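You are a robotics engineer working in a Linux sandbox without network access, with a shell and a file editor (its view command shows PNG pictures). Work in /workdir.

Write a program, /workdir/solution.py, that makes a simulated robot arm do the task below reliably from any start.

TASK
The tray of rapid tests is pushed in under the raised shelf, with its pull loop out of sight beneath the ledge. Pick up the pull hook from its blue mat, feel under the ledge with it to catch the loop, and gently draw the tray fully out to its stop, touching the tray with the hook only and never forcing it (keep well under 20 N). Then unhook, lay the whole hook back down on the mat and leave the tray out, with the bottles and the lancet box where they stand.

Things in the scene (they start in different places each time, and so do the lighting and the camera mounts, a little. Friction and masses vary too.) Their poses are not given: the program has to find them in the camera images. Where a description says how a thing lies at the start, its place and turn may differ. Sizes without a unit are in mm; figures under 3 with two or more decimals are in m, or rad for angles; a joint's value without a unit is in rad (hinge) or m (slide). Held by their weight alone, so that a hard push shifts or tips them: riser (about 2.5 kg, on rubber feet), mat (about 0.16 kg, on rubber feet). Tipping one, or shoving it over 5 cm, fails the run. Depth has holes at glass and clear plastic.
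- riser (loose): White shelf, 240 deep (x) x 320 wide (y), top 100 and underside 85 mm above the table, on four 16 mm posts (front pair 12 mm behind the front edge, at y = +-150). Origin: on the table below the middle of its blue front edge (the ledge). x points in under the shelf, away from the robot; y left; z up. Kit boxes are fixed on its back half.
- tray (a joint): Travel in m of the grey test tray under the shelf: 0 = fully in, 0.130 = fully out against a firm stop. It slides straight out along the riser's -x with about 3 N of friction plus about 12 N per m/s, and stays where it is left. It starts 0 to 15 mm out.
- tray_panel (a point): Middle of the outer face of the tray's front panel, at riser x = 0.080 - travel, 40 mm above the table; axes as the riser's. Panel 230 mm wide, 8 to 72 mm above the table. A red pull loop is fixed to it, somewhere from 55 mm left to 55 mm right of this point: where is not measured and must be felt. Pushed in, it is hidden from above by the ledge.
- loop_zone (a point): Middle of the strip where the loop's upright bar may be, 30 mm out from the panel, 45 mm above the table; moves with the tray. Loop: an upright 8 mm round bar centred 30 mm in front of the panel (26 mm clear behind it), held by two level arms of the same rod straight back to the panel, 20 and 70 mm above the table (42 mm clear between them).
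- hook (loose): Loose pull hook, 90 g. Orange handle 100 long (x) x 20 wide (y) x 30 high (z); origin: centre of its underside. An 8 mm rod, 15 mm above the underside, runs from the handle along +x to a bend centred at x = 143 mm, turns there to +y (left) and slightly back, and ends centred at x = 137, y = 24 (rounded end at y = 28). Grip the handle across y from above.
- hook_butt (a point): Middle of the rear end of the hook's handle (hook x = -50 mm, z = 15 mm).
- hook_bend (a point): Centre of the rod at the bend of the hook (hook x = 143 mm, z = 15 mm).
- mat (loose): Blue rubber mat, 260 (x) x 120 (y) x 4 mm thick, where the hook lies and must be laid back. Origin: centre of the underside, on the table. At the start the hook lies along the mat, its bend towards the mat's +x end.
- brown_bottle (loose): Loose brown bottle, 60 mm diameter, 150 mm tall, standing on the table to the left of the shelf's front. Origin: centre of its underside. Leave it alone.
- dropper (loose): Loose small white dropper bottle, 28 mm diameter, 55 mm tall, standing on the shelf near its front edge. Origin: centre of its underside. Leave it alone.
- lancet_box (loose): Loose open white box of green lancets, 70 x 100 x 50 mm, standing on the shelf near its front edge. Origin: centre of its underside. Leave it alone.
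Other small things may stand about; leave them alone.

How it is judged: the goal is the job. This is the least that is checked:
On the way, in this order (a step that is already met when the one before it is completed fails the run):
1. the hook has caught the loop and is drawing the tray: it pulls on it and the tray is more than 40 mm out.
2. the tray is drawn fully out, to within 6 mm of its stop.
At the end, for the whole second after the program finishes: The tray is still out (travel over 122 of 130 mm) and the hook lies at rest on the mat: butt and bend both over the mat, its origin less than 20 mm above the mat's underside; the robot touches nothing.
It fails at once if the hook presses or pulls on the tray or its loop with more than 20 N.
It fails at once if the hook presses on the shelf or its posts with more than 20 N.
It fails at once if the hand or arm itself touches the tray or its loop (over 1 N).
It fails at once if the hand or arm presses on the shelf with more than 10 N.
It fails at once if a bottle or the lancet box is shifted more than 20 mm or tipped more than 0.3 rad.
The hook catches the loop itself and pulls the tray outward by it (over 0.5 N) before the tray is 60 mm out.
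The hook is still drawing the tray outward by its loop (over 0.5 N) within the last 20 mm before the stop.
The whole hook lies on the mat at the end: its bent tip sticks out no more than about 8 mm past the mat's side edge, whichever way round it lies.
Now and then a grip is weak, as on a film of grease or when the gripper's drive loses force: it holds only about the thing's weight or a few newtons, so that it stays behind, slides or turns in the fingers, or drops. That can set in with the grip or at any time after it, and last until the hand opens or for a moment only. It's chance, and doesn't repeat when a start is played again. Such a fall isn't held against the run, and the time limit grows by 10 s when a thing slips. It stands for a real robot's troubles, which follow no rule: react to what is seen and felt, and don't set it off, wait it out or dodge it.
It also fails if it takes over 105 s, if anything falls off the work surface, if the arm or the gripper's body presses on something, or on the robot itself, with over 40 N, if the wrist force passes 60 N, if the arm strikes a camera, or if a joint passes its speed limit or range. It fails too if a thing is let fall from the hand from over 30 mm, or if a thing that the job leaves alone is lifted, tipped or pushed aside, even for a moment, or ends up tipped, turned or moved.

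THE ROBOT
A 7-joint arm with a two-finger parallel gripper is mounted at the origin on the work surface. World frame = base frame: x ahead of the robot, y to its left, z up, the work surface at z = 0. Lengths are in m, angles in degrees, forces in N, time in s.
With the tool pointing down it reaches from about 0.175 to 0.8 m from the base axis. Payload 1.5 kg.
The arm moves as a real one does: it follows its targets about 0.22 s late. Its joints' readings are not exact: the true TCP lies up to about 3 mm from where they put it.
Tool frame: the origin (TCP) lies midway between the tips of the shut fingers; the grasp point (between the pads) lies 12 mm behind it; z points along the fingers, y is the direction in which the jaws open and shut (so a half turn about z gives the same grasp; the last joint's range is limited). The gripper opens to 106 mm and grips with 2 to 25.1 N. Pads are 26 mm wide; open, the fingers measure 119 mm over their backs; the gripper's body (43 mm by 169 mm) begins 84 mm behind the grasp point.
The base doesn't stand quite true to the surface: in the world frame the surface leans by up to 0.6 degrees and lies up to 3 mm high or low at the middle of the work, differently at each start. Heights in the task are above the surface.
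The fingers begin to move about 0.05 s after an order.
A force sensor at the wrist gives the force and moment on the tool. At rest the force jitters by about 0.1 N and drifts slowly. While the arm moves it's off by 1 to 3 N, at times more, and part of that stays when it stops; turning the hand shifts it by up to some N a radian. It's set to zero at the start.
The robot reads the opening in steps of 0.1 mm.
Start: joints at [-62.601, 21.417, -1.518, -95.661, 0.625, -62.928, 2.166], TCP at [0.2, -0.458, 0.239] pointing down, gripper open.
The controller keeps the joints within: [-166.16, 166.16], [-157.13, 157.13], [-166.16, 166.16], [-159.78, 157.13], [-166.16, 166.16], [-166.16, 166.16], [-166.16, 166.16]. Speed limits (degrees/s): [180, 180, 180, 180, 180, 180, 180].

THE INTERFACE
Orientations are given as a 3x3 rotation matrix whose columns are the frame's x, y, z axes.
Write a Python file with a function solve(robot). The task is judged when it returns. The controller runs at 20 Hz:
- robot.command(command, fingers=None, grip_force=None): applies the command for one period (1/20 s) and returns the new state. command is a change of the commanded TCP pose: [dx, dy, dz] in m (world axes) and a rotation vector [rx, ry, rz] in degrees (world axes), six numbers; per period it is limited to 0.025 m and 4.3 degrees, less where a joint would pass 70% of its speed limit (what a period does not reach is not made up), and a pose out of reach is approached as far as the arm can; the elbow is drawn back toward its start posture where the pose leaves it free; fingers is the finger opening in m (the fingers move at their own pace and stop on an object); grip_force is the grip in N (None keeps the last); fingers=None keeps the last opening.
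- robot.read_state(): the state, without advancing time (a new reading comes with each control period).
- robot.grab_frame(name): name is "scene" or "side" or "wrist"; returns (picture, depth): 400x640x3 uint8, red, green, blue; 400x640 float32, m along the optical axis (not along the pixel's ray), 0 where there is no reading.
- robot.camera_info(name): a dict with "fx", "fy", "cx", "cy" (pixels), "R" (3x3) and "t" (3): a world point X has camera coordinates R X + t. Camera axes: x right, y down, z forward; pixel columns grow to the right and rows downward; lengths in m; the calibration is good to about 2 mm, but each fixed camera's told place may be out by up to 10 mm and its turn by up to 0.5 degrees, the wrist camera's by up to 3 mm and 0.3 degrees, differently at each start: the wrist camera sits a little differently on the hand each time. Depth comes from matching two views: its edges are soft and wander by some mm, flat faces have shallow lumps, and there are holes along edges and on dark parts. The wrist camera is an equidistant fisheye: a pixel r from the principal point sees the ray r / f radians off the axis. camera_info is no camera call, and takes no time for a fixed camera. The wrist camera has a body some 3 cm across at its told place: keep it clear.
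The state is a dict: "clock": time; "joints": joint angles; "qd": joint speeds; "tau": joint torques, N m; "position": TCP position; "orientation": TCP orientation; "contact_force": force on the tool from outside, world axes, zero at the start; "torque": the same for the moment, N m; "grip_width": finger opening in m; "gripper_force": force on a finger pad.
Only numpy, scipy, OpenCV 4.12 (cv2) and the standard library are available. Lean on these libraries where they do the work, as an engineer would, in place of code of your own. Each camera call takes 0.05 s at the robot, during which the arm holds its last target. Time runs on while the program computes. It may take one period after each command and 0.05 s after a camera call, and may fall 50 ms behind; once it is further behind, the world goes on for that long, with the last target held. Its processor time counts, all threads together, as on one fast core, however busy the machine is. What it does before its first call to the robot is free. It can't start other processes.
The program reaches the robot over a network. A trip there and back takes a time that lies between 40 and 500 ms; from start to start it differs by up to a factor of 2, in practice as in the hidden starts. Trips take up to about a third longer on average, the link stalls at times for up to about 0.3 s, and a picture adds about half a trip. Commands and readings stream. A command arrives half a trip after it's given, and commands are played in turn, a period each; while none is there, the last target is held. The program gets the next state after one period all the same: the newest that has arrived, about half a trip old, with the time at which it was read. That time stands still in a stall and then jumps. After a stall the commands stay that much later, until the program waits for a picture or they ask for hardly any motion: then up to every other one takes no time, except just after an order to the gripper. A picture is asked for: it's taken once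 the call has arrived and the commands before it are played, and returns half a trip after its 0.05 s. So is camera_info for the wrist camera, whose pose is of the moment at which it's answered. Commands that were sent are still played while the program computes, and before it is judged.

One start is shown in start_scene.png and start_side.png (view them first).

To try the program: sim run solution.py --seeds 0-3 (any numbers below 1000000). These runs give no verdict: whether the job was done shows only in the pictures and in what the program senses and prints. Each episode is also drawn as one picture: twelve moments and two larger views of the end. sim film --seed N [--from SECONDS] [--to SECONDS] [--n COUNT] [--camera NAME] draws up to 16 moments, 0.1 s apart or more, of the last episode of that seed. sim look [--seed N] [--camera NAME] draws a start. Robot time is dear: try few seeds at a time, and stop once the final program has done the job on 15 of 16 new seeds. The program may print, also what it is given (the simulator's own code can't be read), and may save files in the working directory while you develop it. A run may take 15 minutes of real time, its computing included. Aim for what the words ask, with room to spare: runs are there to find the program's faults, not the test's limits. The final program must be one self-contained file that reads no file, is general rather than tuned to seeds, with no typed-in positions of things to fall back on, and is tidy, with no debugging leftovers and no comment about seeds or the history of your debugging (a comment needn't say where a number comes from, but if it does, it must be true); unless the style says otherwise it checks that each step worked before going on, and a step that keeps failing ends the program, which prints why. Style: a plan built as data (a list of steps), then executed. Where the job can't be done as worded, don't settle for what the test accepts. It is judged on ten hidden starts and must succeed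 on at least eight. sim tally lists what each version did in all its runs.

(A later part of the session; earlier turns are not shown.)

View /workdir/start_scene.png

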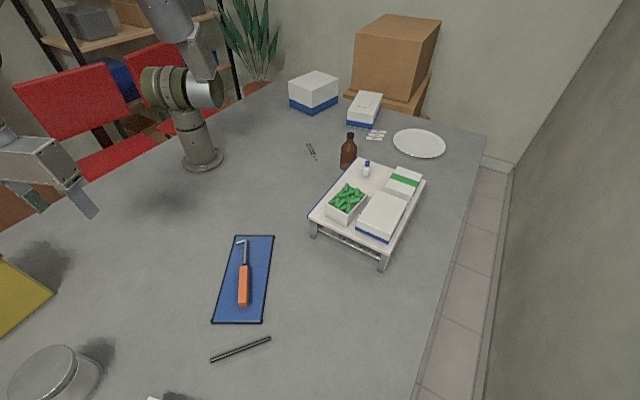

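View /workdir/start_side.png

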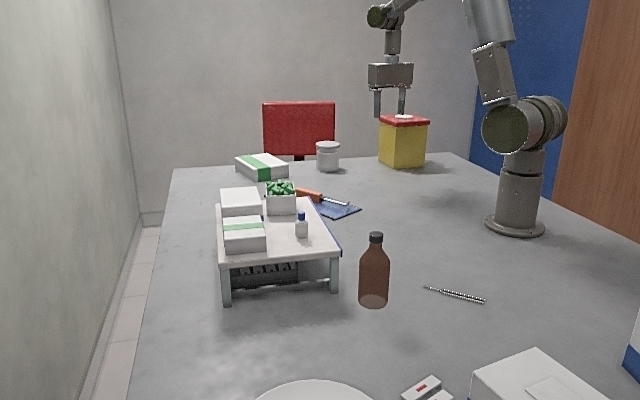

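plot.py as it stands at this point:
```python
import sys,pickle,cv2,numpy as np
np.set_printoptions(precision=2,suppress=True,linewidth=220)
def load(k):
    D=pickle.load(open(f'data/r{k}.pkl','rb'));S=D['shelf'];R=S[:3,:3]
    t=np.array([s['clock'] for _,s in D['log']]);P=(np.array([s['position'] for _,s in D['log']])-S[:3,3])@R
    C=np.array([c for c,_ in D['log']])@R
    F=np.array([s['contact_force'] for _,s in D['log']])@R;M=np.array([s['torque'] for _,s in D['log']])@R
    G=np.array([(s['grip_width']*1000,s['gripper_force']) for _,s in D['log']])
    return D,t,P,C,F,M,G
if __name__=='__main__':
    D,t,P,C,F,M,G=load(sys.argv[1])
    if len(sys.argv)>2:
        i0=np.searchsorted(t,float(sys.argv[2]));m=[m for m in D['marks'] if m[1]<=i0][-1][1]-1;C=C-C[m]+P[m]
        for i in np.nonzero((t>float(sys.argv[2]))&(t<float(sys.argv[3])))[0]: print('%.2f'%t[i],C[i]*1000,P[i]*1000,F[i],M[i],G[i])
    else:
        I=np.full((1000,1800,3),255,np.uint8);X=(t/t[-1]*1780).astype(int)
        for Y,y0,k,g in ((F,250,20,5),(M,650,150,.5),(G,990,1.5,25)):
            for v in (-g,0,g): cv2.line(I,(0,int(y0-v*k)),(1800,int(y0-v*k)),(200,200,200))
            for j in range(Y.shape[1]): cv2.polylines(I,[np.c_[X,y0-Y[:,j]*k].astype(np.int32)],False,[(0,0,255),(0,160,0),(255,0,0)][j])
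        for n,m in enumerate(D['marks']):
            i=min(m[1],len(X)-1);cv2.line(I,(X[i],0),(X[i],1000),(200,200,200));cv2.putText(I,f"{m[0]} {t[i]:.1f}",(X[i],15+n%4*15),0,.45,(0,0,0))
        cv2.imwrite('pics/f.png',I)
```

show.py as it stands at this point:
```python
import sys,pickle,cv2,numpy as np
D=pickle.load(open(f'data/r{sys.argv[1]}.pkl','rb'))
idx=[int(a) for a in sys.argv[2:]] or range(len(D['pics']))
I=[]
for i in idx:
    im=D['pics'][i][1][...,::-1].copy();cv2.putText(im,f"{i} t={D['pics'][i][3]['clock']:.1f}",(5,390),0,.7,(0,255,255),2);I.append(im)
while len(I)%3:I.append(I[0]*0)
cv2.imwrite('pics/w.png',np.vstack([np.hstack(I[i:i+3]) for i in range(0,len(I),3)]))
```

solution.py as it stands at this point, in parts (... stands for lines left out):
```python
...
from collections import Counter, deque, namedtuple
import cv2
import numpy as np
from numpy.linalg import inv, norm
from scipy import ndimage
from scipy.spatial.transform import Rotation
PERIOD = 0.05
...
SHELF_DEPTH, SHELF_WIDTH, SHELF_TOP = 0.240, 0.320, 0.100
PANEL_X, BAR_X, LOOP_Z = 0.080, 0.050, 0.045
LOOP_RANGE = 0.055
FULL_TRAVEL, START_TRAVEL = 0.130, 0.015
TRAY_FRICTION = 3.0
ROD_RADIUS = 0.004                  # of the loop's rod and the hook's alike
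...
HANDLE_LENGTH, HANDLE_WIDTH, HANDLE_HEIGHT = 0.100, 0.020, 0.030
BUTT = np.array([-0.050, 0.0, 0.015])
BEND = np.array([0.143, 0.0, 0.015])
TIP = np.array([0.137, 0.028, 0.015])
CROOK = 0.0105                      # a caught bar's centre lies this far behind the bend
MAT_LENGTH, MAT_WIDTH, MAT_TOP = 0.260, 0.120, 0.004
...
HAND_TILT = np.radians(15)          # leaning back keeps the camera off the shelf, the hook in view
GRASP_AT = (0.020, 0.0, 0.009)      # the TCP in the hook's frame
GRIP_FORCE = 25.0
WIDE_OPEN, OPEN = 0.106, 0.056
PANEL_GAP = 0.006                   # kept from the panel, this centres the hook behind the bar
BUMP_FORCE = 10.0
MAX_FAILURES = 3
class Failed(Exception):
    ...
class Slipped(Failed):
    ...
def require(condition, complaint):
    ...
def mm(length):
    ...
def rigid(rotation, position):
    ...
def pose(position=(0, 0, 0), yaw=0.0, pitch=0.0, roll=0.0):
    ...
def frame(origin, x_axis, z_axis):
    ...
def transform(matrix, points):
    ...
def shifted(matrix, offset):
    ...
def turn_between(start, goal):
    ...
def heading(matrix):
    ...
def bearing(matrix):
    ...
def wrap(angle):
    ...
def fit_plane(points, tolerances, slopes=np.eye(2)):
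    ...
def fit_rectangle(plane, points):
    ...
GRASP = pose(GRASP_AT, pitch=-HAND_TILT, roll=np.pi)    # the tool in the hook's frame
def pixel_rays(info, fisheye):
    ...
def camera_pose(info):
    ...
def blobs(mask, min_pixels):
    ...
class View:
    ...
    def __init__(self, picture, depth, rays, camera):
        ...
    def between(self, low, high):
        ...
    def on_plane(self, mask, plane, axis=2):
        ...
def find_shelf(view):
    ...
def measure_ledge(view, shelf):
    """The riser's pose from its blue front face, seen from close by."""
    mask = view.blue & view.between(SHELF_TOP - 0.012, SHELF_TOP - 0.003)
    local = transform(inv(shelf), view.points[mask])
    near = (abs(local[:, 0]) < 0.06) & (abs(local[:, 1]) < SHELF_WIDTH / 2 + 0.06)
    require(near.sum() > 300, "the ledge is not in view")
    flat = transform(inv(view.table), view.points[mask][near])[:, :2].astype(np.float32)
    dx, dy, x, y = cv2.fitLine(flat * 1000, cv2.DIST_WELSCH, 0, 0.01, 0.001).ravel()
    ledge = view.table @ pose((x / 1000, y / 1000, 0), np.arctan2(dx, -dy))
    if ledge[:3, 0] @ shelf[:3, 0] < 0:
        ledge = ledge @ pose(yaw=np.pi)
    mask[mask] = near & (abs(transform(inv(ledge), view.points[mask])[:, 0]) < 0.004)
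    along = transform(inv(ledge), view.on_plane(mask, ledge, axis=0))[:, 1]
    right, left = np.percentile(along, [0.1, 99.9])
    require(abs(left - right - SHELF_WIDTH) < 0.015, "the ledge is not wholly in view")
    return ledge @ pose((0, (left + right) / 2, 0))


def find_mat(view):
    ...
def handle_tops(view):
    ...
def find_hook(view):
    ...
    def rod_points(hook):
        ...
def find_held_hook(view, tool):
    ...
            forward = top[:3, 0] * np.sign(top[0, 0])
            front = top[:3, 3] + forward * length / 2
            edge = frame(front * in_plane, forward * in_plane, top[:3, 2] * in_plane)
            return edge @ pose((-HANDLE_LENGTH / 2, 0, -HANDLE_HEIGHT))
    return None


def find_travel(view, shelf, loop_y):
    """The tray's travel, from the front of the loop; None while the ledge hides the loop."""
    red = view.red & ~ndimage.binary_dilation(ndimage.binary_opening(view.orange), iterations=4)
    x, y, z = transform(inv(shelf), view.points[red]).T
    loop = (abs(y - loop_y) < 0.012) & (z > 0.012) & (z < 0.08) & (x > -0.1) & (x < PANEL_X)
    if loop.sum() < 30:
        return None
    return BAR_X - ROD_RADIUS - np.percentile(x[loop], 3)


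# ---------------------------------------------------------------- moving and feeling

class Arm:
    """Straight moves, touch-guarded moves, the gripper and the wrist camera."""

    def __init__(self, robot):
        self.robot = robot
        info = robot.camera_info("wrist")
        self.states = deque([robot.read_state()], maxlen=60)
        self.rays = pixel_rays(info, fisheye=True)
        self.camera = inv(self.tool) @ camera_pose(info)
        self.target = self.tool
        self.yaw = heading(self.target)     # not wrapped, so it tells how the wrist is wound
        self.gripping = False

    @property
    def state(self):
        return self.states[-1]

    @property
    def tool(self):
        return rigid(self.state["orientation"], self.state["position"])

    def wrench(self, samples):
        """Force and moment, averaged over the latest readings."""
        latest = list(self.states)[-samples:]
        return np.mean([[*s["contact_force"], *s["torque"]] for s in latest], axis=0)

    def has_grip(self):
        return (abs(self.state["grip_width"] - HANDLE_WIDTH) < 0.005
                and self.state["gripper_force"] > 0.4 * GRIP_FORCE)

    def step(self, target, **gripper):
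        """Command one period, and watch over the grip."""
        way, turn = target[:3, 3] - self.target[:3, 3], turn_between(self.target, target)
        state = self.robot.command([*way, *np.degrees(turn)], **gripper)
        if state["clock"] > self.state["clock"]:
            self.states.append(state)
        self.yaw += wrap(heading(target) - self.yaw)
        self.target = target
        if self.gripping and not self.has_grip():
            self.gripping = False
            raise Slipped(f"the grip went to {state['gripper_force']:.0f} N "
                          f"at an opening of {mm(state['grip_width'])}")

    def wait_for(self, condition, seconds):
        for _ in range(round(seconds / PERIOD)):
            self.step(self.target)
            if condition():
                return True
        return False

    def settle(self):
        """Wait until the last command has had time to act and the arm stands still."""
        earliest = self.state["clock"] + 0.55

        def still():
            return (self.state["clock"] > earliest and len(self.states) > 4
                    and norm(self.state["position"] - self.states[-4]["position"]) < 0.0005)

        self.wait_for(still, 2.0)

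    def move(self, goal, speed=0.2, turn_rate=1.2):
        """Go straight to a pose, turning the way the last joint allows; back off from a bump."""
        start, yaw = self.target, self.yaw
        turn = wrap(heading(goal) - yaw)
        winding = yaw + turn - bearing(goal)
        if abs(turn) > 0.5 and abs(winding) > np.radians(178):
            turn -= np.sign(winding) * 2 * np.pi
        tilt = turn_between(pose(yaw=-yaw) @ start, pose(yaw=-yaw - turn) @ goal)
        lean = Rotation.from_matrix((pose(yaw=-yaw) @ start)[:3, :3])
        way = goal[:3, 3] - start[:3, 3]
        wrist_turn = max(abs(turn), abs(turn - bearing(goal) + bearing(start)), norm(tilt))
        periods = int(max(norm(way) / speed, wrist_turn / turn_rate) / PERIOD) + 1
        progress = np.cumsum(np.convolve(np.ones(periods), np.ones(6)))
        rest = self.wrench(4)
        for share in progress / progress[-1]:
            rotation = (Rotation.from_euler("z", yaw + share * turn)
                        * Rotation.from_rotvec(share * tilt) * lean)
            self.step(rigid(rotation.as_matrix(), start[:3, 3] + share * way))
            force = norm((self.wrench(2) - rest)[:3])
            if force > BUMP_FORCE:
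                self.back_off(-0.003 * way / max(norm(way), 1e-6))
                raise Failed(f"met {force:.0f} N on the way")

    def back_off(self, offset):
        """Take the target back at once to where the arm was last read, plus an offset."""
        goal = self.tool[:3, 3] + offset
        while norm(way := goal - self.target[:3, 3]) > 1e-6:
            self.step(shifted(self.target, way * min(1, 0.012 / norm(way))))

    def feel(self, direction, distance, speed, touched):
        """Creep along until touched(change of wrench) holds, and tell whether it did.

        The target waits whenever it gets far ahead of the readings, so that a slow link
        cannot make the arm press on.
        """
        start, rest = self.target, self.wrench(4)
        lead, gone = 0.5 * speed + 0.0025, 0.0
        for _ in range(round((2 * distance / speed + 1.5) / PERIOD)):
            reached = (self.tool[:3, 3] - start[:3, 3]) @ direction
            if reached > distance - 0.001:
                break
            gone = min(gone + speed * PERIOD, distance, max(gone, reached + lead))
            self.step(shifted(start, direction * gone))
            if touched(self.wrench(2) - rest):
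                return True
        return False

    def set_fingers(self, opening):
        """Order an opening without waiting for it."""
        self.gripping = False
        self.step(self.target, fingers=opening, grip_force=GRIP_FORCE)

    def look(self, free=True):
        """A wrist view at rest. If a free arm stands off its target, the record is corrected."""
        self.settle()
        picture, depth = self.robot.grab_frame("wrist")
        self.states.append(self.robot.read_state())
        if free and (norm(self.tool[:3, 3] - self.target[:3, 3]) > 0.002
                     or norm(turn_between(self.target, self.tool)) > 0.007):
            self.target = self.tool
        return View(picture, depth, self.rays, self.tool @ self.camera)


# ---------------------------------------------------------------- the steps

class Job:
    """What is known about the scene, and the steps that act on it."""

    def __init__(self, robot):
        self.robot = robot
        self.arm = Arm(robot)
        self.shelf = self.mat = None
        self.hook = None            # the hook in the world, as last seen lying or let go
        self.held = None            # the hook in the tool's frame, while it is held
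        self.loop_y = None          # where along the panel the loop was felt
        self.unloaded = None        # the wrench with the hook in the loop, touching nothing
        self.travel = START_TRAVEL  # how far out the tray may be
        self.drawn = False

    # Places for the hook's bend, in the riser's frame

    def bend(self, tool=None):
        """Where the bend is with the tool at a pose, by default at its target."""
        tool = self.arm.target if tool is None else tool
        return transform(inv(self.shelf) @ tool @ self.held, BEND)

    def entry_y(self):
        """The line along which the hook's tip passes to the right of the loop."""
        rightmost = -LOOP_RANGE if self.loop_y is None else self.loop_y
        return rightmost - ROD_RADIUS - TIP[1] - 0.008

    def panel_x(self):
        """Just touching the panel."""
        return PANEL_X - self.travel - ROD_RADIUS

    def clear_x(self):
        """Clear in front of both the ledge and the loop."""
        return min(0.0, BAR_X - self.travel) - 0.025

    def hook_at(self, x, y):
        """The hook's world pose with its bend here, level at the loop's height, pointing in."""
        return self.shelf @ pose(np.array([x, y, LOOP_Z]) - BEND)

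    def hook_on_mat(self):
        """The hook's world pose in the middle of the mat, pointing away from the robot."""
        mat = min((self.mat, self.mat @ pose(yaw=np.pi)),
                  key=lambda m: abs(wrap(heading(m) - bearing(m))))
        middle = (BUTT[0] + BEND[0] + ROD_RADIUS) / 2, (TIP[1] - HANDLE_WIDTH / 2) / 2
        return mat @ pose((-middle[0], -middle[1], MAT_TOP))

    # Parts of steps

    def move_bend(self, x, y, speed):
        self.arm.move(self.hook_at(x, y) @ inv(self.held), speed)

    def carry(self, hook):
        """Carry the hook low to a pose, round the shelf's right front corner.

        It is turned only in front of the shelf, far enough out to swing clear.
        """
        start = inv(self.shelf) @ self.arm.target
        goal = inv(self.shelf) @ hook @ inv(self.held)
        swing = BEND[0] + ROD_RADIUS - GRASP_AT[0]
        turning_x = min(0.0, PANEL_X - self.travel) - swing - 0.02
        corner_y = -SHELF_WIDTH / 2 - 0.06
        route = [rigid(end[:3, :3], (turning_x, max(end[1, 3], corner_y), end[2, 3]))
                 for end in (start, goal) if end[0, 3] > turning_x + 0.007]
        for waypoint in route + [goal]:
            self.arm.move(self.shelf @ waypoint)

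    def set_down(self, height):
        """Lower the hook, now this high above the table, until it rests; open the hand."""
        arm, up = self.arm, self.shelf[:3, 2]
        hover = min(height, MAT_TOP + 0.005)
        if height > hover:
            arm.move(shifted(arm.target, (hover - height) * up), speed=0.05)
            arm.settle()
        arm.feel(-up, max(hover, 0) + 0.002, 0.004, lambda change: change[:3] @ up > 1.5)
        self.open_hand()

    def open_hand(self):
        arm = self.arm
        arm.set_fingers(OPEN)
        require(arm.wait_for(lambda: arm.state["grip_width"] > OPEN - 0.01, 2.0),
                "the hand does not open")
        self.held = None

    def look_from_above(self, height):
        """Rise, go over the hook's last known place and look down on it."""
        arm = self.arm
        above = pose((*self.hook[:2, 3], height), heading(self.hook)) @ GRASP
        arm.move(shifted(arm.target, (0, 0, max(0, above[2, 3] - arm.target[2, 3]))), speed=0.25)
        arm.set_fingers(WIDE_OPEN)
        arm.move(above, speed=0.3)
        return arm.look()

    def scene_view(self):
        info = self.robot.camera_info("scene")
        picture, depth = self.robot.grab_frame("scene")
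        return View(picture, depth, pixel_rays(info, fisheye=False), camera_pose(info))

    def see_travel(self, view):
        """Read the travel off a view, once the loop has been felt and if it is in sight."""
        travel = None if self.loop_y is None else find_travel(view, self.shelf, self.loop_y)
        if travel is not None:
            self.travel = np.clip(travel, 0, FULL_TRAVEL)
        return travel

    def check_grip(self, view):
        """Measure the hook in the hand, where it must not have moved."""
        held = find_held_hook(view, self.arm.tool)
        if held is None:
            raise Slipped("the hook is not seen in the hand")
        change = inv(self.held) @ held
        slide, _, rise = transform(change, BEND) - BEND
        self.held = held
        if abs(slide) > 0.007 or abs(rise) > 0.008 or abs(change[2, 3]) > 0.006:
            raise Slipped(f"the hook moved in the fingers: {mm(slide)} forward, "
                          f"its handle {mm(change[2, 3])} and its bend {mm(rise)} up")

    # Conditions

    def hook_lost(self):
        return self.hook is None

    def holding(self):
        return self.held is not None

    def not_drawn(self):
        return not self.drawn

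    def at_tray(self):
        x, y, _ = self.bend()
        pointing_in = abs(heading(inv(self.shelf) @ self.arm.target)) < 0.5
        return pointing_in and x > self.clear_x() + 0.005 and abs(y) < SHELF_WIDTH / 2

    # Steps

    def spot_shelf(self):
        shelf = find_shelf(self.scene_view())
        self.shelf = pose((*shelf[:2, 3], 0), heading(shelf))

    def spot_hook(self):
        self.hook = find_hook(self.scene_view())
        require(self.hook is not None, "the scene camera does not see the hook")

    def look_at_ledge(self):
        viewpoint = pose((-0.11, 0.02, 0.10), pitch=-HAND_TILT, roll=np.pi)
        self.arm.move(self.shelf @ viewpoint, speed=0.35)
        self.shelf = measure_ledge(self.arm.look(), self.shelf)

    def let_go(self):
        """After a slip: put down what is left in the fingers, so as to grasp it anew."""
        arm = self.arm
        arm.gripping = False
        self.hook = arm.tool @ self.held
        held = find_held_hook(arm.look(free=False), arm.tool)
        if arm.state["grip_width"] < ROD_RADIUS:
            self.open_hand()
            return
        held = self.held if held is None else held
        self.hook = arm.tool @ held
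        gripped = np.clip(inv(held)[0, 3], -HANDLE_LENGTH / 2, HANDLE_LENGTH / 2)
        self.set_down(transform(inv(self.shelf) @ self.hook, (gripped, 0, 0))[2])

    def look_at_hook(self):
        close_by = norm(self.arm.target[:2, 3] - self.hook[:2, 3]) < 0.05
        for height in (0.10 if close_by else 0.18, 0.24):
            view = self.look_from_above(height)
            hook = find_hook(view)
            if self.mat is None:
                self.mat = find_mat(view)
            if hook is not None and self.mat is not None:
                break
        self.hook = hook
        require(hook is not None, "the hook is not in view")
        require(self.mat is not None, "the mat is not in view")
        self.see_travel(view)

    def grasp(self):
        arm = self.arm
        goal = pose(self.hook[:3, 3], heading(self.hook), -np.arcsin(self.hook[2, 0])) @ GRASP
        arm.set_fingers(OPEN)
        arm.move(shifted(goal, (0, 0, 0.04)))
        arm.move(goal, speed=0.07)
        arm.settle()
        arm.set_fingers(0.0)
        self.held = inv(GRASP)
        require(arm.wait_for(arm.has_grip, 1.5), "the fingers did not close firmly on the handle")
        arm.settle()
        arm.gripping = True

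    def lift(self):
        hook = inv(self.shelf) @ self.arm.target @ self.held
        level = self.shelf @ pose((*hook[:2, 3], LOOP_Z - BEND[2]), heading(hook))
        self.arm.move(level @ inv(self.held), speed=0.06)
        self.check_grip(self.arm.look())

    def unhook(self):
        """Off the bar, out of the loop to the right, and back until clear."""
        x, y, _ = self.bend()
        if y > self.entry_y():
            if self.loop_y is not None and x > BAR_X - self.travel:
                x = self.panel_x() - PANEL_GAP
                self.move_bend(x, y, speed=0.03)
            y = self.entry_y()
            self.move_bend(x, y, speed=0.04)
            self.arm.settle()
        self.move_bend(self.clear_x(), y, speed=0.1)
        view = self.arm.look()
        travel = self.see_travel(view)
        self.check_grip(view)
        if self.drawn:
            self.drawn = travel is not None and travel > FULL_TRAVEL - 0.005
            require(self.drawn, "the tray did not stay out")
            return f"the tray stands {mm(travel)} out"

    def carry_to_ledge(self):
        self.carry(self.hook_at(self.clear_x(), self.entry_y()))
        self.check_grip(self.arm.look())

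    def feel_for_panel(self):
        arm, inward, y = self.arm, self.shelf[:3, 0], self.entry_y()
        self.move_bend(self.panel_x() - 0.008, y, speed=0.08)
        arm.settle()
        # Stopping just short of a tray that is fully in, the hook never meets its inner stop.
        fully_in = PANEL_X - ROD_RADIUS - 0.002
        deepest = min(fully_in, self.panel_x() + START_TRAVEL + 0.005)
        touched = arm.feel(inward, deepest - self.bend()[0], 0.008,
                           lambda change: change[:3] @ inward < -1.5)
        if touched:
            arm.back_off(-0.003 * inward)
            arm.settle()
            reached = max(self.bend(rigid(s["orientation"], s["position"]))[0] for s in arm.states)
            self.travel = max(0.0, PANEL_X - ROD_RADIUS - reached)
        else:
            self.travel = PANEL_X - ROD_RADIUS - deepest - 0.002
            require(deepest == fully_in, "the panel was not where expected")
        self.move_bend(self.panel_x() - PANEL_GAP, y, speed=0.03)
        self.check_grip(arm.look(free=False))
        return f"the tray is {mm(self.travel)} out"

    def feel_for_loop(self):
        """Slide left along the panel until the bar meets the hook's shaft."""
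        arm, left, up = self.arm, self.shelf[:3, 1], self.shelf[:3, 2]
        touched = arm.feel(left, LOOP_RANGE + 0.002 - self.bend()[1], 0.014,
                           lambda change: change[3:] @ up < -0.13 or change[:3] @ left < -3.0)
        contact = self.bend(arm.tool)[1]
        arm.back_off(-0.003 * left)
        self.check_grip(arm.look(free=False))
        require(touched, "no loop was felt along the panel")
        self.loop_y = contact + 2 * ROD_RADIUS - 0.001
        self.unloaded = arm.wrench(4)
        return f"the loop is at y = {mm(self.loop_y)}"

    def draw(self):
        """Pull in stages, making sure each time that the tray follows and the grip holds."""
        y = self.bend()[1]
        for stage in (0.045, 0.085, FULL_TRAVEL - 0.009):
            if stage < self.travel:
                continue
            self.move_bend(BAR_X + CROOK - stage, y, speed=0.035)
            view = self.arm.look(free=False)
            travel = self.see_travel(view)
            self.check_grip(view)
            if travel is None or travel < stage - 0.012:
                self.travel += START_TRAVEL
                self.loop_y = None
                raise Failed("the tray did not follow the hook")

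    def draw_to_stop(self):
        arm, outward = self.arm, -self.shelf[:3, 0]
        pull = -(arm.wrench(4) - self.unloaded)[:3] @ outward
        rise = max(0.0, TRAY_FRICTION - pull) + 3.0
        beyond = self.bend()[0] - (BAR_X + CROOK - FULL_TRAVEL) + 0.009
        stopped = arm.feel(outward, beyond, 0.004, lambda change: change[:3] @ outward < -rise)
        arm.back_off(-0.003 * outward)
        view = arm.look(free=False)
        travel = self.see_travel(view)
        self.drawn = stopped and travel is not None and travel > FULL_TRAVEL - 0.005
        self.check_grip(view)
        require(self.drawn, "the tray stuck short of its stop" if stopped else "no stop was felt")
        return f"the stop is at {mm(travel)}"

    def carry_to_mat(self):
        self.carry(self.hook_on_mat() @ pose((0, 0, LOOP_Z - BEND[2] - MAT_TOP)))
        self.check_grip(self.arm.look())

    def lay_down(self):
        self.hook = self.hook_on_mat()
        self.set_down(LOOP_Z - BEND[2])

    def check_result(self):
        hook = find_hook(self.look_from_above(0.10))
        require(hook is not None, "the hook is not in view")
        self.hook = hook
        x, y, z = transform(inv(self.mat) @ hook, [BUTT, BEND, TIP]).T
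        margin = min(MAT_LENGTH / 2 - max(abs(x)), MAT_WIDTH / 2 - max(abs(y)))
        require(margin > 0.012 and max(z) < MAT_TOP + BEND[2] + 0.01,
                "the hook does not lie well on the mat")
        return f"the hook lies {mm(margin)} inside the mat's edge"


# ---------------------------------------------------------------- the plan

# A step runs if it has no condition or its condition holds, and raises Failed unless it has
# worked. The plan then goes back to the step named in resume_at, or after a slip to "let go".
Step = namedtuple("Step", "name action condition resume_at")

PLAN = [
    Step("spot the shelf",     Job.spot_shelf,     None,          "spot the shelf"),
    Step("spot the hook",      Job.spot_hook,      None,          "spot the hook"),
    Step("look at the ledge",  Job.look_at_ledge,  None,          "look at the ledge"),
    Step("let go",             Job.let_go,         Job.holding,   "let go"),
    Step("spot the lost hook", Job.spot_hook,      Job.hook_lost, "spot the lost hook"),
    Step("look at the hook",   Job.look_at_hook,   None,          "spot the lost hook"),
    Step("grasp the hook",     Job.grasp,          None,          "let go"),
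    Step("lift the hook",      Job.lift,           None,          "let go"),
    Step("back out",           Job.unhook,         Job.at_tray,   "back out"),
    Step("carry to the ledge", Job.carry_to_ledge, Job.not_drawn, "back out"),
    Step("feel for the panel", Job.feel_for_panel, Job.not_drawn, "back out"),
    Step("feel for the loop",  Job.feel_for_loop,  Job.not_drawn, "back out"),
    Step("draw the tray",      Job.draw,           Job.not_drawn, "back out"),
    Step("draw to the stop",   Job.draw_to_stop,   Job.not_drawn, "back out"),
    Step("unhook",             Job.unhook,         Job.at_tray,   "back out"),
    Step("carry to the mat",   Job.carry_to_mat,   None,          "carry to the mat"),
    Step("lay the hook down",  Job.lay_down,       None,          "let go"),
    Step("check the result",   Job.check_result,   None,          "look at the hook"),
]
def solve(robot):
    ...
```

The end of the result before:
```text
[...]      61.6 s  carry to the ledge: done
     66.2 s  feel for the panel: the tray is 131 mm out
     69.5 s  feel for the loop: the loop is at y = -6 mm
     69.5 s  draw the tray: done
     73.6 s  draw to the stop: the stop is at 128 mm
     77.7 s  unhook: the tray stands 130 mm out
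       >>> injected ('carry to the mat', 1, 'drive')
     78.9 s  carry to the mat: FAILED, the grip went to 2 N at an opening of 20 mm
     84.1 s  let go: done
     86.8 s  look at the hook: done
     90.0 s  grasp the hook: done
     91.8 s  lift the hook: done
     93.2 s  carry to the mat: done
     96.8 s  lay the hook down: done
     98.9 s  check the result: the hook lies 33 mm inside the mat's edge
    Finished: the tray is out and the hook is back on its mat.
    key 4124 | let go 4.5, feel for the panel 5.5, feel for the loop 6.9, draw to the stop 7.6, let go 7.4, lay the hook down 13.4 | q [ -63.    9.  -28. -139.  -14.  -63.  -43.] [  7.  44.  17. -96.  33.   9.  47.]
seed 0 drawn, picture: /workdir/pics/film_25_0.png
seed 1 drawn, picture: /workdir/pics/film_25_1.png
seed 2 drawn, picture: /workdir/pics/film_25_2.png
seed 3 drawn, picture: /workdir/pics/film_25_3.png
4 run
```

```bash
cd /workdir; python3 plot.py 21936 78.3 81; echo; python3 plot.py 13705 22.0 23.4; python3 show.py 21936 8 9 10 11 12 13
```

View /workdir/pics/w.png

```text
78.32 [  16.76 -351.13   17.19] [  17.31 -350.93   20.28] [-0.22 -0.28 -1.3 ] [ 0.05  0.2  -0.01] [19.92 24.9 ]
78.37 [  16.76 -351.13   17.19] [  17.25 -350.95   19.24] [-0.46  0.15 -0.91] [ 0.06  0.2  -0.01] [19.92 24.9 ]
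78.42 [  16.76 -351.13   17.19] [  17.17 -350.98   18.54] [-0.27  0.18 -1.07] [ 0.08  0.2  -0.01] [19.92 24.9 ]
78.47 [  16.76 -351.13   17.19] [  17.1  -351.02   18.12] [-0.31 -0.06 -0.94] [ 0.07  0.21 -0.  ] [19.92 24.9 ]
78.52 [  16.76 -351.13   17.19] [  17.01 -351.06   17.85] [-0.39 -0.12 -0.97] [0.06 0.18 0.01] [19.92 24.9 ]
78.57 [  16.76 -351.13   17.19] [  16.86 -351.1    17.65] [-0.36 -0.14 -0.95] [ 0.08  0.19 -0.01] [19.92 24.89]
78.62 [  16.76 -351.13   17.19] [  16.71 -351.14   17.49] [-0.33 -0.12 -0.99] [ 0.06  0.21 -0.02] [19.92 24.89]
78.67 [  16.76 -351.13   17.19] [  16.54 -351.18   17.36] [-0.43 -0.04 -1.02] [ 0.07  0.21 -0.  ] [19.92 24.89]
78.72 [  16.76 -351.13   17.19] [  16.36 -351.22   17.24] [-0.4   0.01 -1.01] [0.09 0.21 0.01] [19.92 24.9 ]
78.77 [  16.76 -351.13   17.19] [  16.2  -351.26   17.13] [-0.58  0.07 -0.94] [ 0.06  0.21 -0.01] [19.92 24.9 ]
78.82 [  16.76 -351.13   17.19] [  16.32 -351.24   17.13] [-0.44 -0.03 -0.89] [0.08 0.22 0.  ] [19.92 24.89]
78.87 [  16.76 -351.13   16.99] [  16.6  -351.17   17.22] [-0.4  -0.01 -0.91] [0.09 0.2  0.01] [19.92 24.9 ]
78.88 [  16.76 -351.13   16.79] [  16.63 -351.16   17.23] [-0.33  0.05 -0.94] [ 0.07  0.21 -0.01] [19.92 24.9 ]
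78.88 [  16.76 -351.13   16.59] [  16.63 -351.16   17.23] [-0.33  0.05 -0.94] [ 0.07  0.21 -0.01] [19.92 24.9 ]
78.88 [  16.76 -351.13   16.39] [  16.63 -351.16   17.23] [-0.33  0.05 -0.94] [ 0.07  0.21 -0.01] [19.92 24.9 ]
78.88 [  16.76 -351.13   16.19] [  16.63 -351.16   17.23] [-0.33  0.05 -0.94] [ 0.07  0.21 -0.01] [19.92 24.9 ]
78.88 [  16.76 -351.13   15.99] [  16.63 -351.16   17.23] [-0.33  0.05 -0.94] [ 0.07  0.21 -0.01] [19.92 24.9 ]
79.17 [  16.76 -351.13   15.79] [  16.93 -351.07   17.29] [-0.48  0.01 -1.05] [ 0.08  0.21 -0.  ] [19.92 24.89]
79.22 [  16.76 -351.13   15.59] [  16.92 -351.08   17.28] [-0.5   0.06 -1.03] [0.06 0.21 0.  ] [19.92 24.89]
79.27 [  16.76 -351.13   15.39] [  16.92 -351.09   17.28] [-0.48  0.02 -0.96] [ 0.07  0.2  -0.  ] [19.92 24.89]
79.32 [  16.76 -351.13   15.19] [  16.92 -351.1    17.29] [-0.5  -0.06 -0.98] [0.08 0.21 0.02] [19.92 24.89]
79.37 [  16.76 -351.13   14.99] [  16.93 -351.1    17.25] [-0.46  0.08 -0.99] [ 0.07  0.21 -0.01] [19.92 24.89]
79.42 [  16.76 -351.13   14.79] [  16.9  -351.12   17.15] [-0.35  0.   -0.85] [ 0.08  0.19 -0.  ] [19.92 24.89]
79.46 [  16.76 -351.13   14.59] [  16.85 -351.13   17.02] [-0.43  0.06 -0.95] [ 0.05  0.2  -0.01] [19.92 24.9 ]
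79.46 [  16.76 -351.13   14.39] [  16.85 -351.13   17.02] [-0.43  0.06 -0.95] [ 0.05  0.2  -0.01] [19.92 24.9 ]
79.46 [  16.76 -351.13   14.19] [  16.85 -351.13   17.02] [-0.43  0.06 -0.95] [ 0.05  0.2  -0.01] [19.92 24.9 ]
79.62 [  16.76 -351.13   13.99] [  16.6  -351.17   16.39] [-0.28  0.04 -1.  ] [ 0.08  0.22 -0.01] [19.92 24.89]
79.67 [  16.76 -351.13   13.79] [  16.65 -351.16   16.2 ] [-0.32  0.03 -0.99] [0.07 0.21 0.01] [19.92 24.89]
79.72 [  16.76 -351.13   13.59] [  16.73 -351.14   16.03] [-0.31 -0.07 -0.97] [ 0.06  0.17 -0.01] [19.92 24.89]
79.77 [  16.76 -351.13   13.39] [  16.77 -351.12   15.85] [-0.39 -0.08 -0.83] [ 0.07  0.2  -0.02] [19.92 24.89]
79.82 [  16.76 -351.13   13.19] [  16.78 -351.12   15.66] [-0.28 -0.13 -0.95] [0.05 0.18 0.01] [19.92 24.89]
79.87 [  16.76 -351.13   12.99] [  16.8  -351.12   15.46] [-0.35  0.   -0.84] [ 0.05  0.19 -0.  ] [19.92 24.9 ]
79.92 [  16.76 -351.13   12.79] [  16.82 -351.11   15.27] [-0.43  0.06 -1.  ] [0.07 0.2  0.  ] [19.92 24.9 ]
79.97 [  16.76 -351.13   12.59] [  16.83 -351.11   15.08] [-0.32  0.06 -0.98] [ 0.07  0.19 -0.  ] [19.92 24.89]
80.02 [  16.76 -351.13   12.39] [  16.84 -351.11   14.88] [-0.36  0.   -1.15] [ 0.06  0.21 -0.  ] [19.92 24.89]
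80.07 [  16.76 -351.13   12.19] [  16.85 -351.11   14.68] [-0.24 -0.17 -1.  ] [0.07 0.19 0.01] [19.92 24.89]
80.12 [  16.76 -351.13   11.99] [  16.86 -351.1    14.49] [-0.28  0.01 -1.11] [0.06 0.2  0.01] [19.92 24.9 ]
80.17 [  16.76 -351.13   11.79] [  16.88 -351.12   14.32] [-0.5  -0.18 -0.35] [ 0.07  0.23 -0.01] [19.92 24.89]
80.22 [  16.76 -351.13   11.59] [  16.89 -351.15   14.25] [-0.58  0.21  0.32] [ 0.1   0.27 -0.01] [19.92 24.89]
80.27 [  16.76 -351.13   11.39] [  16.91 -351.16   14.16] [-0.85  0.2   1.43] [ 0.1   0.33 -0.02] [19.92 24.89]
80.32 [  16.76 -351.13   11.39] [  16.93 -351.17   14.09] [-1.26  0.25  2.65] [0.13 0.43 0.01] [19.92 24.89]
80.37 [  16.76 -351.13   11.39] [  16.96 -351.16   14.02] [-1.57  0.47  4.02] [0.15 0.47 0.02] [19.92 24.89]
80.42 [  16.76 -351.13   11.39] [  16.97 -351.14   13.99] [-2.2   0.74  5.72] [0.14 0.55 0.02] [19.92 24.89]
80.47 [  16.76 -351.13   11.39] [  16.99 -351.13   13.96] [-2.68  0.86  7.02] [0.15 0.6  0.02] [19.92 24.9 ]
80.52 [  16.76 -351.13   11.39] [  16.99 -351.13   13.94] [-3.45  1.18  9.01] [0.2  0.65 0.02] [19.92 24.9 ]
80.57 [  16.76 -351.13   11.39] [  17.   -351.12   13.93] [-3.64  1.25  8.6 ] [0.24 0.71 0.03] [19.92 24.91]
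80.62 [  16.76 -351.13   11.39] [  17.   -351.12   13.91] [-4.29  1.5  11.31] [0.22 0.75 0.02] [19.92 24.92]
80.67 [  16.76 -351.13   11.39] [  17.01 -351.11   13.9 ] [-4.91  1.84 12.49] [0.22 0.78 0.03] [19.92 24.92]
80.72 [  16.76 -351.13   11.39] [  17.02 -351.11   13.88] [-5.39  1.83 13.48] [0.22 0.82 0.02] [19.92 24.94]
80.77 [  16.76 -351.13   11.39] [  18.13 -350.73   12.74] [ 0.71  0.32 -0.28] [0.09 0.1  0.01] [24.72  0.  ]
80.82 [  16.76 -351.13   11.39] [  17.12 -351.15   11.61] [-0.52 -0.07 -0.3 ] [ 0.03  0.18 -0.01] [33.72  0.  ]
80.87 [  16.76 -351.13   11.39] [  17.25 -351.04   11.66] [-0.51  0.14  0.05] [0.04 0.18 0.  ] [44.04  0.  ]
80.92 [  16.76 -351.13   11.39] [  17.74 -350.82   11.68] [-0.02  0.09  0.13] [0.07 0.13 0.  ] [51.72  0.  ]
80.97 [  16.76 -351.11   13.43] [  17.07 -351.02   11.44] [-0.67 -0.05 -0.33] [ 0.04  0.19 -0.01] [54.48  0.  ]

22.02 [-159.46 -182.32    7.88] [-159.3  -182.37    7.87] [-0.18 -0.07  0.14] [-0.14  0.   -0.  ] [26.4  0. ]
22.07 [-159.46 -182.32    7.88] [-159.48 -182.34    7.89] [-0.43  0.21 -0.35] [-0.15  0.05  0.01] [19.92 24.99]
22.12 [-159.46 -182.32    7.88] [-159.32 -182.4     7.87] [-0.18  0.19  0.86] [-0.08 -0.02  0.01] [19.92 24.99]
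22.18 [-159.46 -182.32    7.88] [-159.32 -182.4     7.87] [-0.15 -0.07  1.02] [-0.12 -0.    0.01] [19.92 24.99]
22.23 [-159.46 -182.32    7.88] [-159.32 -182.4     7.87] [-0.25  0.02  1.25] [-0.1   0.03  0.01] [19.92 24.99]
22.27 [-159.46 -182.32    7.88] [-159.32 -182.4     7.87] [-0.35 -0.09  1.74] [-0.09  0.01  0.01] [19.92 24.99]
22.32 [-159.46 -182.32    7.88] [-159.32 -182.4     7.87] [-0.28 -0.07  2.01] [-0.07  0.01  0.01] [19.92 25.  ]
22.38 [-159.46 -182.32    7.88] [-159.32 -182.4     7.87] [-0.28 -0.08  2.21] [-0.05  0.01  0.01] [19.92 25.  ]
22.43 [-159.46 -182.32    7.88] [-159.32 -182.4     7.87] [-0.36 -0.08  2.5 ] [-0.03  0.    0.01] [19.92 24.99]
22.47 [-159.46 -182.32    7.88] [-159.32 -182.4     7.87] [-0.28 -0.01  2.73] [-0.01  0.    0.01] [19.92 25.  ]
22.52 [-159.46 -182.32    7.88] [-159.32 -182.4     7.86] [-0.34 -0.12  3.18] [-0.01  0.03 -0.  ] [19.92 24.99]
22.57 [-159.46 -182.32    7.88] [-159.32 -182.4     7.86] [-0.39 -0.09  3.44] [0.01 0.03 0.02] [19.92 25.  ]
22.62 [-159.46 -182.32    7.88] [-159.32 -182.4     7.86] [-0.37 -0.1   3.7 ] [0.   0.03 0.03] [19.92 25.  ]
22.68 [-159.47 -182.32    8.35] [-159.32 -182.4     7.86] [-0.31 -0.1   4.07] [0.04 0.03 0.01] [19.92 25.  ]
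22.73 [-159.47 -182.32    9.29] [-159.32 -182.4     7.86] [-0.5  -0.07  4.41] [0.05 0.03 0.  ] [19.92 25.  ]
22.77 [-159.47 -182.32   10.71] [-159.32 -182.4     7.86] [-0.38 -0.21  4.69] [0.05 0.03 0.02] [19.92 25.  ]
22.82 [-159.47 -182.32   12.6 ] [-159.32 -182.4     7.86] [-0.34 -0.06  4.88] [0.09 0.04 0.  ] [19.92 25.  ]
22.88 [-159.47 -182.32   14.97] [-159.32 -182.4     7.86] [-0.5  -0.01  5.05] [0.1  0.03 0.01] [19.92 25.  ]
22.93 [-159.47 -182.32   17.8 ] [-159.32 -182.4     7.87] [-0.25  0.25  2.74] [0.07 0.   0.02] [19.92 25.  ]
22.98 [-159.47 -182.32   20.64] [-159.39 -182.49    7.93] [ 0.02  0.02 -1.18] [-0.2  -0.03 -0.01] [19.92 24.99]
23.02 [-159.48 -182.32   23.47] [-159.81 -182.57    8.45] [-0.43  0.11 -0.88] [-0.19 -0.02  0.01] [19.92 24.99]
23.07 [-159.48 -182.32   26.31] [-159.95 -182.54    9.97] [-0.33  0.03 -1.19] [-0.2  -0.01 -0.02] [19.92 24.99]
23.12 [-159.48 -182.32   29.15] [-160.14 -182.46   11.77] [-0.3  -0.09 -0.69] [-0.21 -0.03 -0.01] [19.92 24.99]
23.17 [-159.48 -182.32   31.98] [-160.53 -182.52   13.55] [-0.23  0.   -0.9 ] [-0.18 -0.01  0.01] [19.92 24.99]
23.23 [-159.48 -182.32   34.35] [-160.83 -182.62   16.36] [ 0.09  0.04 -0.9 ] [-0.19 -0.01  0.  ] [19.92 24.99]
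23.27 [-159.48 -182.32   36.24] [-160.8  -182.58   19.01] [-0.44  0.18 -1.1 ] [-0.19 -0.01 -0.01] [19.92 24.99]
23.32 [-159.49 -182.32   37.65] [-160.36 -182.54   21.8 ] [-0.28  0.23 -0.98] [-0.19 -0.01 -0.01] [19.92 24.99]
23.38 [-159.49 -182.32   38.6 ] [-160.01 -182.5    24.63] [-0.4   0.54 -0.72] [-0.18 -0.01 -0.01] [19.92 24.99]
```

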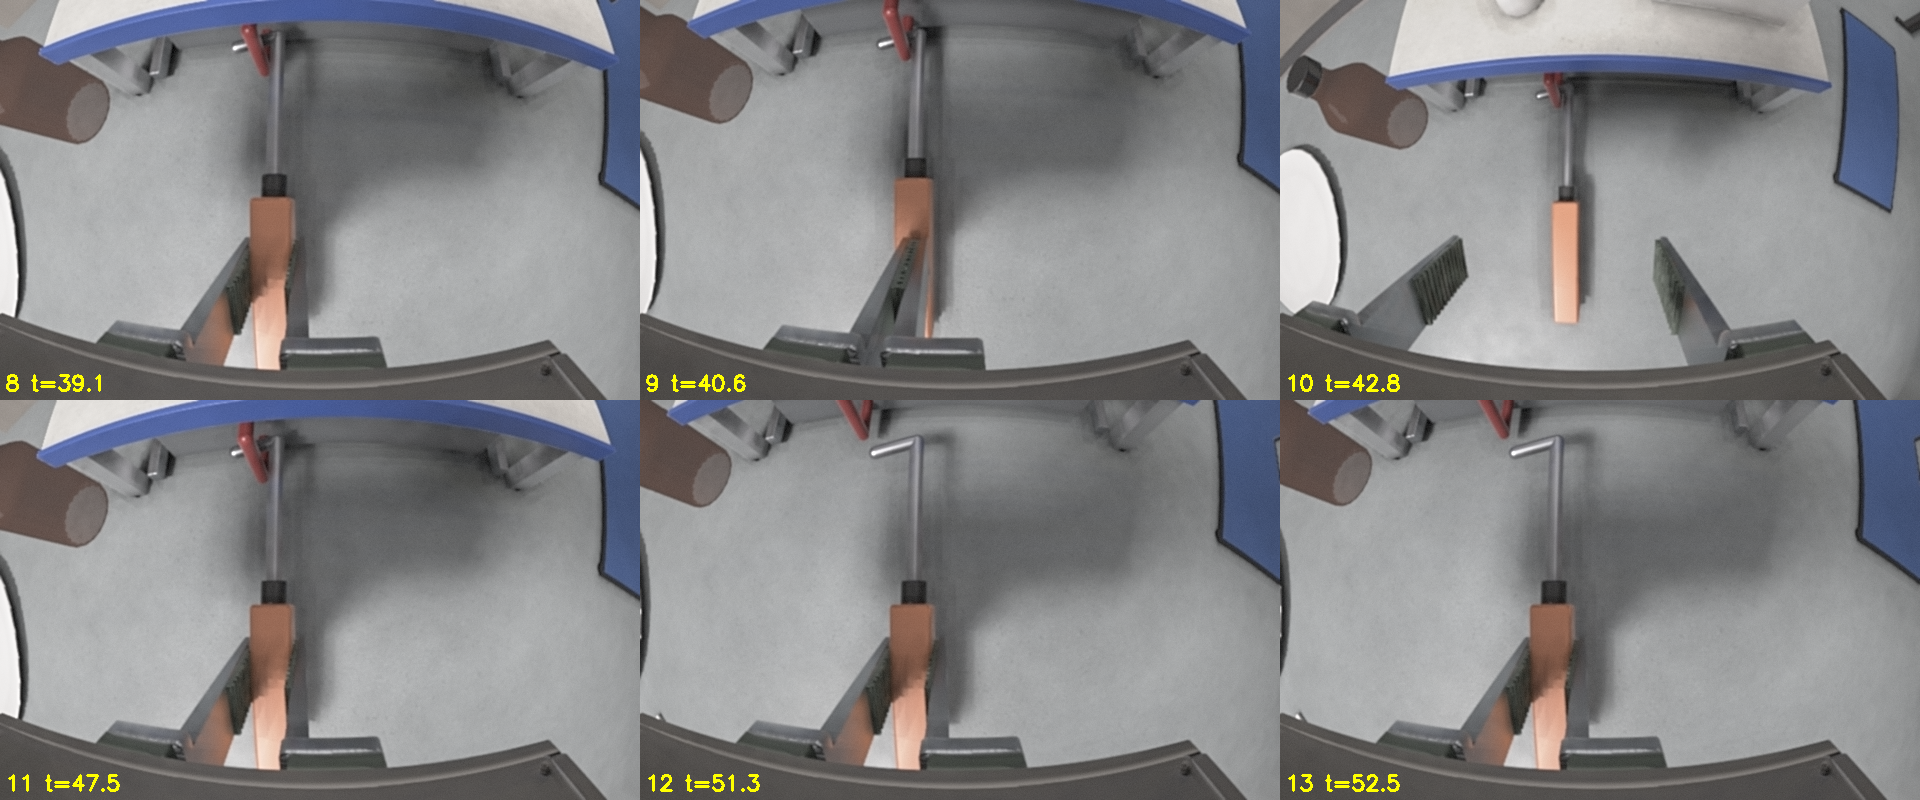

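```bash
cd /workdir; python3 - <<'E'
s=open('solution.py').read()
def rep(a,b,n=1):
    global s
    assert s.count(a)==n,(a,s.count(a))
    s=s.replace(a,b)
rep("0.5 * speed + 0.0025","0.4 * speed + 0.002")
a=s.index("def find_travel");b=s.index("# ---------------------------------------------------------------- moving")
s=s[:a]+'''def find_loop(view, shelf, felt_y):
    """The tray's travel and the loop's y, from the red loop; None while the ledge hides it."""
    red = view.red & ~ndimage.binary_dilation(ndimage.binary_opening(view.orange), iterations=4)
    x, y, z = transform(inv(shelf), view.points[red]).T
    loop = (abs(y - felt_y) < 0.025) & (z > 0.012) & (z < 0.08) & (x > -0.1) & (x < PANEL_X)
    if loop.sum() < 50:
        return None
    return BAR_X - ROD_RADIUS - np.percentile(x[loop], 3), np.median(y[loop])


'''+s[b:]
rep('''        travel = None if self.loop_y is None else find_travel(view, self.shelf, self.loop_y)
        if travel is not None:
            self.travel = np.clip(travel, 0, FULL_TRAVEL)
        return travel
''','''        loop = None if self.loop_y is None else find_loop(view, self.shelf, self.loop_y)
        if loop is None:
            return None
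        travel, self.loop_y = loop
        self.travel = np.clip(travel, 0, FULL_TRAVEL)
        return travel
''')
rep('''    def at_tray(self):''','''    def to_catch(self):
        """The tray has still to be drawn, and the hook is not behind the loop's bar."""
        x, y, _ = self.bend()
        caught = (self.loop_y is not None and 0 < self.loop_y - y < 0.018
                  and x > BAR_X - self.travel + ROD_RADIUS)
        return not (self.drawn or caught)

    def to_back_out(self):
        return self.to_catch() and self.at_tray()

    def at_tray(self):''')
rep('''"""The riser's pose from its blue front face, seen from close by."""''','''"""The riser's pose from its blue front face; None unless all of the face is seen."""''')
rep('''    require(near.sum() > 300, "the ledge is not in view")
''','''    if near.sum() < 300:
        return None
''')
rep('''    require(abs(left - right - SHELF_WIDTH) < 0.015, "the ledge is not wholly in view")
''','''    if abs(left - right - SHELF_WIDTH) > 0.015:
        return None
''')
rep('''        viewpoint = pose((-0.11, 0.02, 0.10), pitch=-HAND_TILT, roll=np.pi)
        self.arm.move(self.shelf @ viewpoint, speed=0.35)
        self.shelf = measure_ledge(self.arm.look(), self.shelf)
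''','''        for height in (0.10, 0.18):
            viewpoint = pose((-0.11, 0.02, height), pitch=-HAND_TILT, roll=np.pi)
            self.arm.move(self.shelf @ viewpoint, speed=0.35)
            shelf = measure_ledge(self.arm.look(), self.shelf)
            if shelf is not None:
                self.shelf = shelf
                return
        raise Failed("the ledge is not wholly in view")
''')
rep('''        arm.settle()
        arm.gripping = True
''','''        arm.gripping = True
''')
rep('''        require(arm.wait_for(arm.has_grip, 1.5), "the fingers did not close firmly on the handle")
''','''        firm = arm.wait_for(lambda: all(map(is_gripping, list(arm.states)[-3:])), 1.5)
        require(firm, "the fingers did not close firmly on the handle")
''')
rep('''    def has_grip(self):
        return (abs(self.state["grip_width"] - HANDLE_WIDTH) < 0.005
                and self.state["gripper_force"] > 0.4 * GRIP_FORCE)

''','')
rep("not self.has_grip()","not is_gripping(state)")
rep('''class Arm:''','''def tool_pose(state):
    return rigid(state["orientation"], state["position"])


def is_gripping(state):
    return (abs(state["grip_width"] - HANDLE_WIDTH) < 0.005
            and state["gripper_force"] > 0.4 * GRIP_FORCE)


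class Arm:''')
rep('''rigid(self.state["orientation"], self.state["position"])''','tool_pose(self.state)')
rep('''self.bend(rigid(s["orientation"], s["position"]))[0] for s in arm.states''','self.bend(tool_pose(state))[0] for state in arm.states')
rep('''        arm.gripping = False
        self.hook = arm.tool @ self.held
''','''        arm.gripping = False
        self.travel = max(self.travel, START_TRAVEL)
        self.hook = arm.tool @ self.held
''')
a=s.index("PLAN = [");b=s.index("def solve")
rows=[("spot the shelf","spot_shelf",None,"spot the shelf"),("spot the hook","spot_hook",None,"spot the hook"),("look at the ledge","look_at_ledge",None,"look at the ledge"),
("let go","let_go","holding","let go"),("spot the lost hook","spot_hook","hook_lost","spot the lost hook"),("look at the hook","look_at_hook",None,"spot the lost hook"),
("grasp the hook","grasp",None,"let go"),("lift the hook","lift",None,"let go"),("back out","unhook","to_back_out","back out"),("carry to the ledge","carry_to_ledge","to_catch","back out"),
("feel for the panel","feel_for_panel","to_catch","back out"),("feel for the loop","feel_for_loop","to_catch","back out"),("draw the tray","draw","to_draw","back out"),("draw to the stop","draw_to_stop","to_draw","back out"),
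("unhook","unhook","at_tray","back out"),("carry to the mat","carry_to_mat",None,"carry to the mat"),("lay the hook down","lay_down",None,"let go"),("check the result","check_result",None,"look at the hook")]
s=s[:a]+"PLAN = [\n"+"".join('    Step(%s%s%s"%s"),\n'%(('"%s",'%n).ljust(22),("Job.%s,"%f).ljust(20),(("Job.%s,"%c) if c else "None,").ljust(17),r) for n,f,c,r in rows)+"]\n\n\n"+s[b:]
rep("def not_drawn","def to_draw")
open('solution.py','w').write(s)
E
cat solution.py wrap.txt > dev.py; cat >> dev.py <<'E'
_FAULTS={21936:[('draw the tray',0.6,'drop'),('unhook',0.8,'drop')],36838:[('feel for the loop',3,'drop'),('lay the hook down',.2,'drop')],4124:[('lift the hook',0,'grease')],39999:[('feel for the panel',.7,'drop'),('draw the tray',3,'drive')]}
E
(sim run dev.py --seeds 0-1;sim run dev.py --seeds 3-4) | cut -c1-250
```

```text
seed 0: ran (77.23 s, 0.07 s of it while the program computed)
  peaks (forces smoothed over 0.04 s; joint_speed as a share of its limit): {'wrist_N': 7.75, 'joint_speed': 0.53}
  printed:
      0.1 s  spot the shelf: done
      0.1 s  spot the hook: done
      4.2 s  look at the ledge: done
      8.8 s  look at the hook: done
     11.8 s  grasp the hook: done
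     13.4 s  lift the hook: done
     18.8 s  carry to the ledge: done
     24.8 s  feel for the panel: the tray is 9 mm out
     36.6 s  feel for the loop: the loop is at y = 43 mm
       >>> injected ('draw the tray', 0.6, 'drop')
     37.4 s  draw the tray: FAILED, the grip went to 0 N at an opening of 20 mm
     38.7 s  let go: done
     40.5 s  look at the hook: done
     43.0 s  grasp the hook: done
     44.6 s  lift the hook: done
     51.2 s  draw the tray: done
     54.8 s  draw to the stop: the stop is at 128 mm
       >>> injected ('unhook', 0.8, 'drop')
     55.8 s  unhook: FAILED, the grip went to 2 N at an opening of 20 mm
     57.2 s  let go: done
     59.0 s  look at the hook: done
     61.6 s  grasp the hook: done
     63.1 s  lift the hook: done
     66.9 s  unhook: the tray stands 130 mm out
     71.0 s  carry to the mat: done
     74.0 s  lay the hook down: done
     75.8 s  check the result: the hook lies 33 mm inside the mat's edge
    Finished: the tray is out and the hook is back on its mat.
    key 21936 | feel for the loop 6.1, draw the tray 4.4, draw to the stop 7.7 | q [ -63.    9.  -37. -131.  -28.  -81. -143.] [ 52.  53.  29. -74.  46.  -7.  77.]
seed 1: ran (87.96 s, 0.09 s of it while the program computed)
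  peaks (forces smoothed over 0.04 s; joint_speed as a share of its limit): {'wrist_N': 15.2, 'joint_speed': 0.25}
  printed:
      0.1 s  spot the shelf: done
      0.1 s  spot the hook: done
      3.9 s  look at the ledge: done
      7.4 s  look at the hook: done
     10.4 s  grasp the hook: done
     11.9 s  lift the hook: done
     15.2 s  carry to the ledge: done
     22.1 s  feel for the panel: the tray is 3 mm out
       >>> injected ('feel for the loop', 3, 'drop')
     25.3 s  feel for the loop: FAILED, the grip went to 0 N at an opening of 21 mm
     26.6 s  let go: done
     28.3 s  look at the hook: done
     30.9 s  grasp the hook: done
     32.5 s  lift the hook: done
     36.8 s  back out: done
     38.0 s  carry to the ledge: done
     44.9 s  feel for the panel: the tray is 3 mm out
     51.5 s  feel for the loop: the loop is at y = -13 mm
     58.5 s  draw the tray: done
     61.8 s  draw to the stop: the stop is at 129 mm
     65.4 s  unhook: the tray stands 130 mm out
     69.2 s  carry to the mat: done
       >>> injected ('lay the hook down', 0.2, 'drop')
     69.6 s  lay the hook down: FAILED, the grip went to 0 N at an opening of 21 mm
     71.1 s  let go: done
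     72.8 s  look at the hook: done
     75.4 s  grasp the hook: done
     76.9 s  lift the hook: done
     81.1 s  carry to the mat: done
     84.7 s  lay the hook down: done
     86.5 s  check the result: the hook lies 33 mm inside the mat's edge
    Finished: the tray is out and the hook is back on its mat.
    key 36838 | draw the tray 4.9, draw to the stop 7.2, let go 15.6, lay the hook down 7.7 | q [ -63.    7.  -33. -132.  -26.  -63.    2.] [ 36.  47.  10. -96.  24.  -4.  73.]
seed 0 drawn, picture: /workdir/pics/film_27_0.png
seed 1 drawn, picture: /workdir/pics/film_27_1.png
2 run
seed 3: ran (72.9 s, 0.07 s of it while the program computed)
  peaks (forces smoothed over 0.04 s; joint_speed as a share of its limit): {'wrist_N': 10.71, 'joint_speed': 0.33}
  printed:
      0.1 s  spot the shelf: done
      0.1 s  spot the hook: done
      4.3 s  look at the ledge: done
      7.8 s  look at the hook: done
     11.2 s  grasp the hook: done
       >>> injected ('lift the hook', 0, 'grease')
     12.9 s  lift the hook: done
     15.5 s  carry to the ledge: done
     21.9 s  feel for the panel: the tray is 0 mm out
     30.0 s  feel for the loop: the loop is at y = 1 mm
     37.7 s  draw the tray: done
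     44.0 s  draw to the stop: FAILED, the hook moved in the fingers: 9 mm forward, its handle -2 mm and its bend -0 mm up
     48.4 s  let go: done
     50.7 s  look at the hook: done
     53.4 s  grasp the hook: done
     55.2 s  lift the hook: done
     55.2 s  draw the tray: done
     58.7 s  draw to the stop: the stop is at 128 mm
     62.9 s  unhook: the tray stands 130 mm out
     65.8 s  carry to the mat: done
     69.2 s  lay the hook down: done
     71.4 s  check the result: the hook lies 33 mm inside the mat's edge
    Finished: the tray is out and the hook is back on its mat.
    key 4124 | draw the tray 4.0, let go 4.8, draw to the stop 6.7, lay the hook down 10.7 | q [ -63.    9.  -30. -139.  -14.  -63.  -42.] [  6.  46.  17. -96.  33.   9.  45.]
seed 4: ran (83.38 s, 0.07 s of it while the program computed)
  peaks (forces smoothed over 0.04 s; joint_speed as a share of its limit): {'wrist_N': 9.08, 'joint_speed': 0.54}
  printed:
      0.1 s  spot the shelf: done
      0.1 s  spot the hook: done
      4.3 s  look at the ledge: done
      8.6 s  look at the hook: done
     11.8 s  grasp the hook: done
     13.5 s  lift the hook: done
     17.9 s  carry to the ledge: done
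       >>> injected ('feel for the panel', 0.7, 'drop')
     18.9 s  feel for the panel: FAILED, the grip went to 0 N at an opening of 21 mm
     20.8 s  let go: done
     23.4 s  look at the hook: done
     26.5 s  grasp the hook: done
     28.4 s  lift the hook: done
     31.1 s  back out: done
     32.4 s  carry to the ledge: done
     39.0 s  feel for the panel: the tray is 6 mm out
     45.9 s  feel for the loop: the loop is at y = -15 mm
       >>> injected ('draw the tray', 3, 'drive')
     49.5 s  draw the tray: FAILED, the grip went to 2 N at an opening of 20 mm
     53.9 s  let go: done
     55.9 s  look at the hook: done
     58.6 s  grasp the hook: done
     60.4 s  lift the hook: done
     64.4 s  draw the tray: done
     68.7 s  draw to the stop: the stop is at 129 mm
     72.7 s  unhook: the tray stands 130 mm out
     76.3 s  carry to the mat: done
     79.7 s  lay the hook down: done
     81.9 s  check the result: the hook lies 33 mm inside the mat's edge
    Finished: the tray is out and the hook is back on its mat.
    key 39999 | feel for the loop 6.1, draw the tray 5.2, let go 5.9, draw the tray 4.8, draw to the stop 7.8, lay the hook down 8.3 | q [ -63.   11.  -24. -135.  -17.  -84. -144.] [ 14.  56.  25. -66.  42.  -0.  29.]
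seed 3 drawn, picture: /workdir/pics/film_29_3.png
seed 4 drawn, picture: /workdir/pics/film_29_4.png
2 run
```

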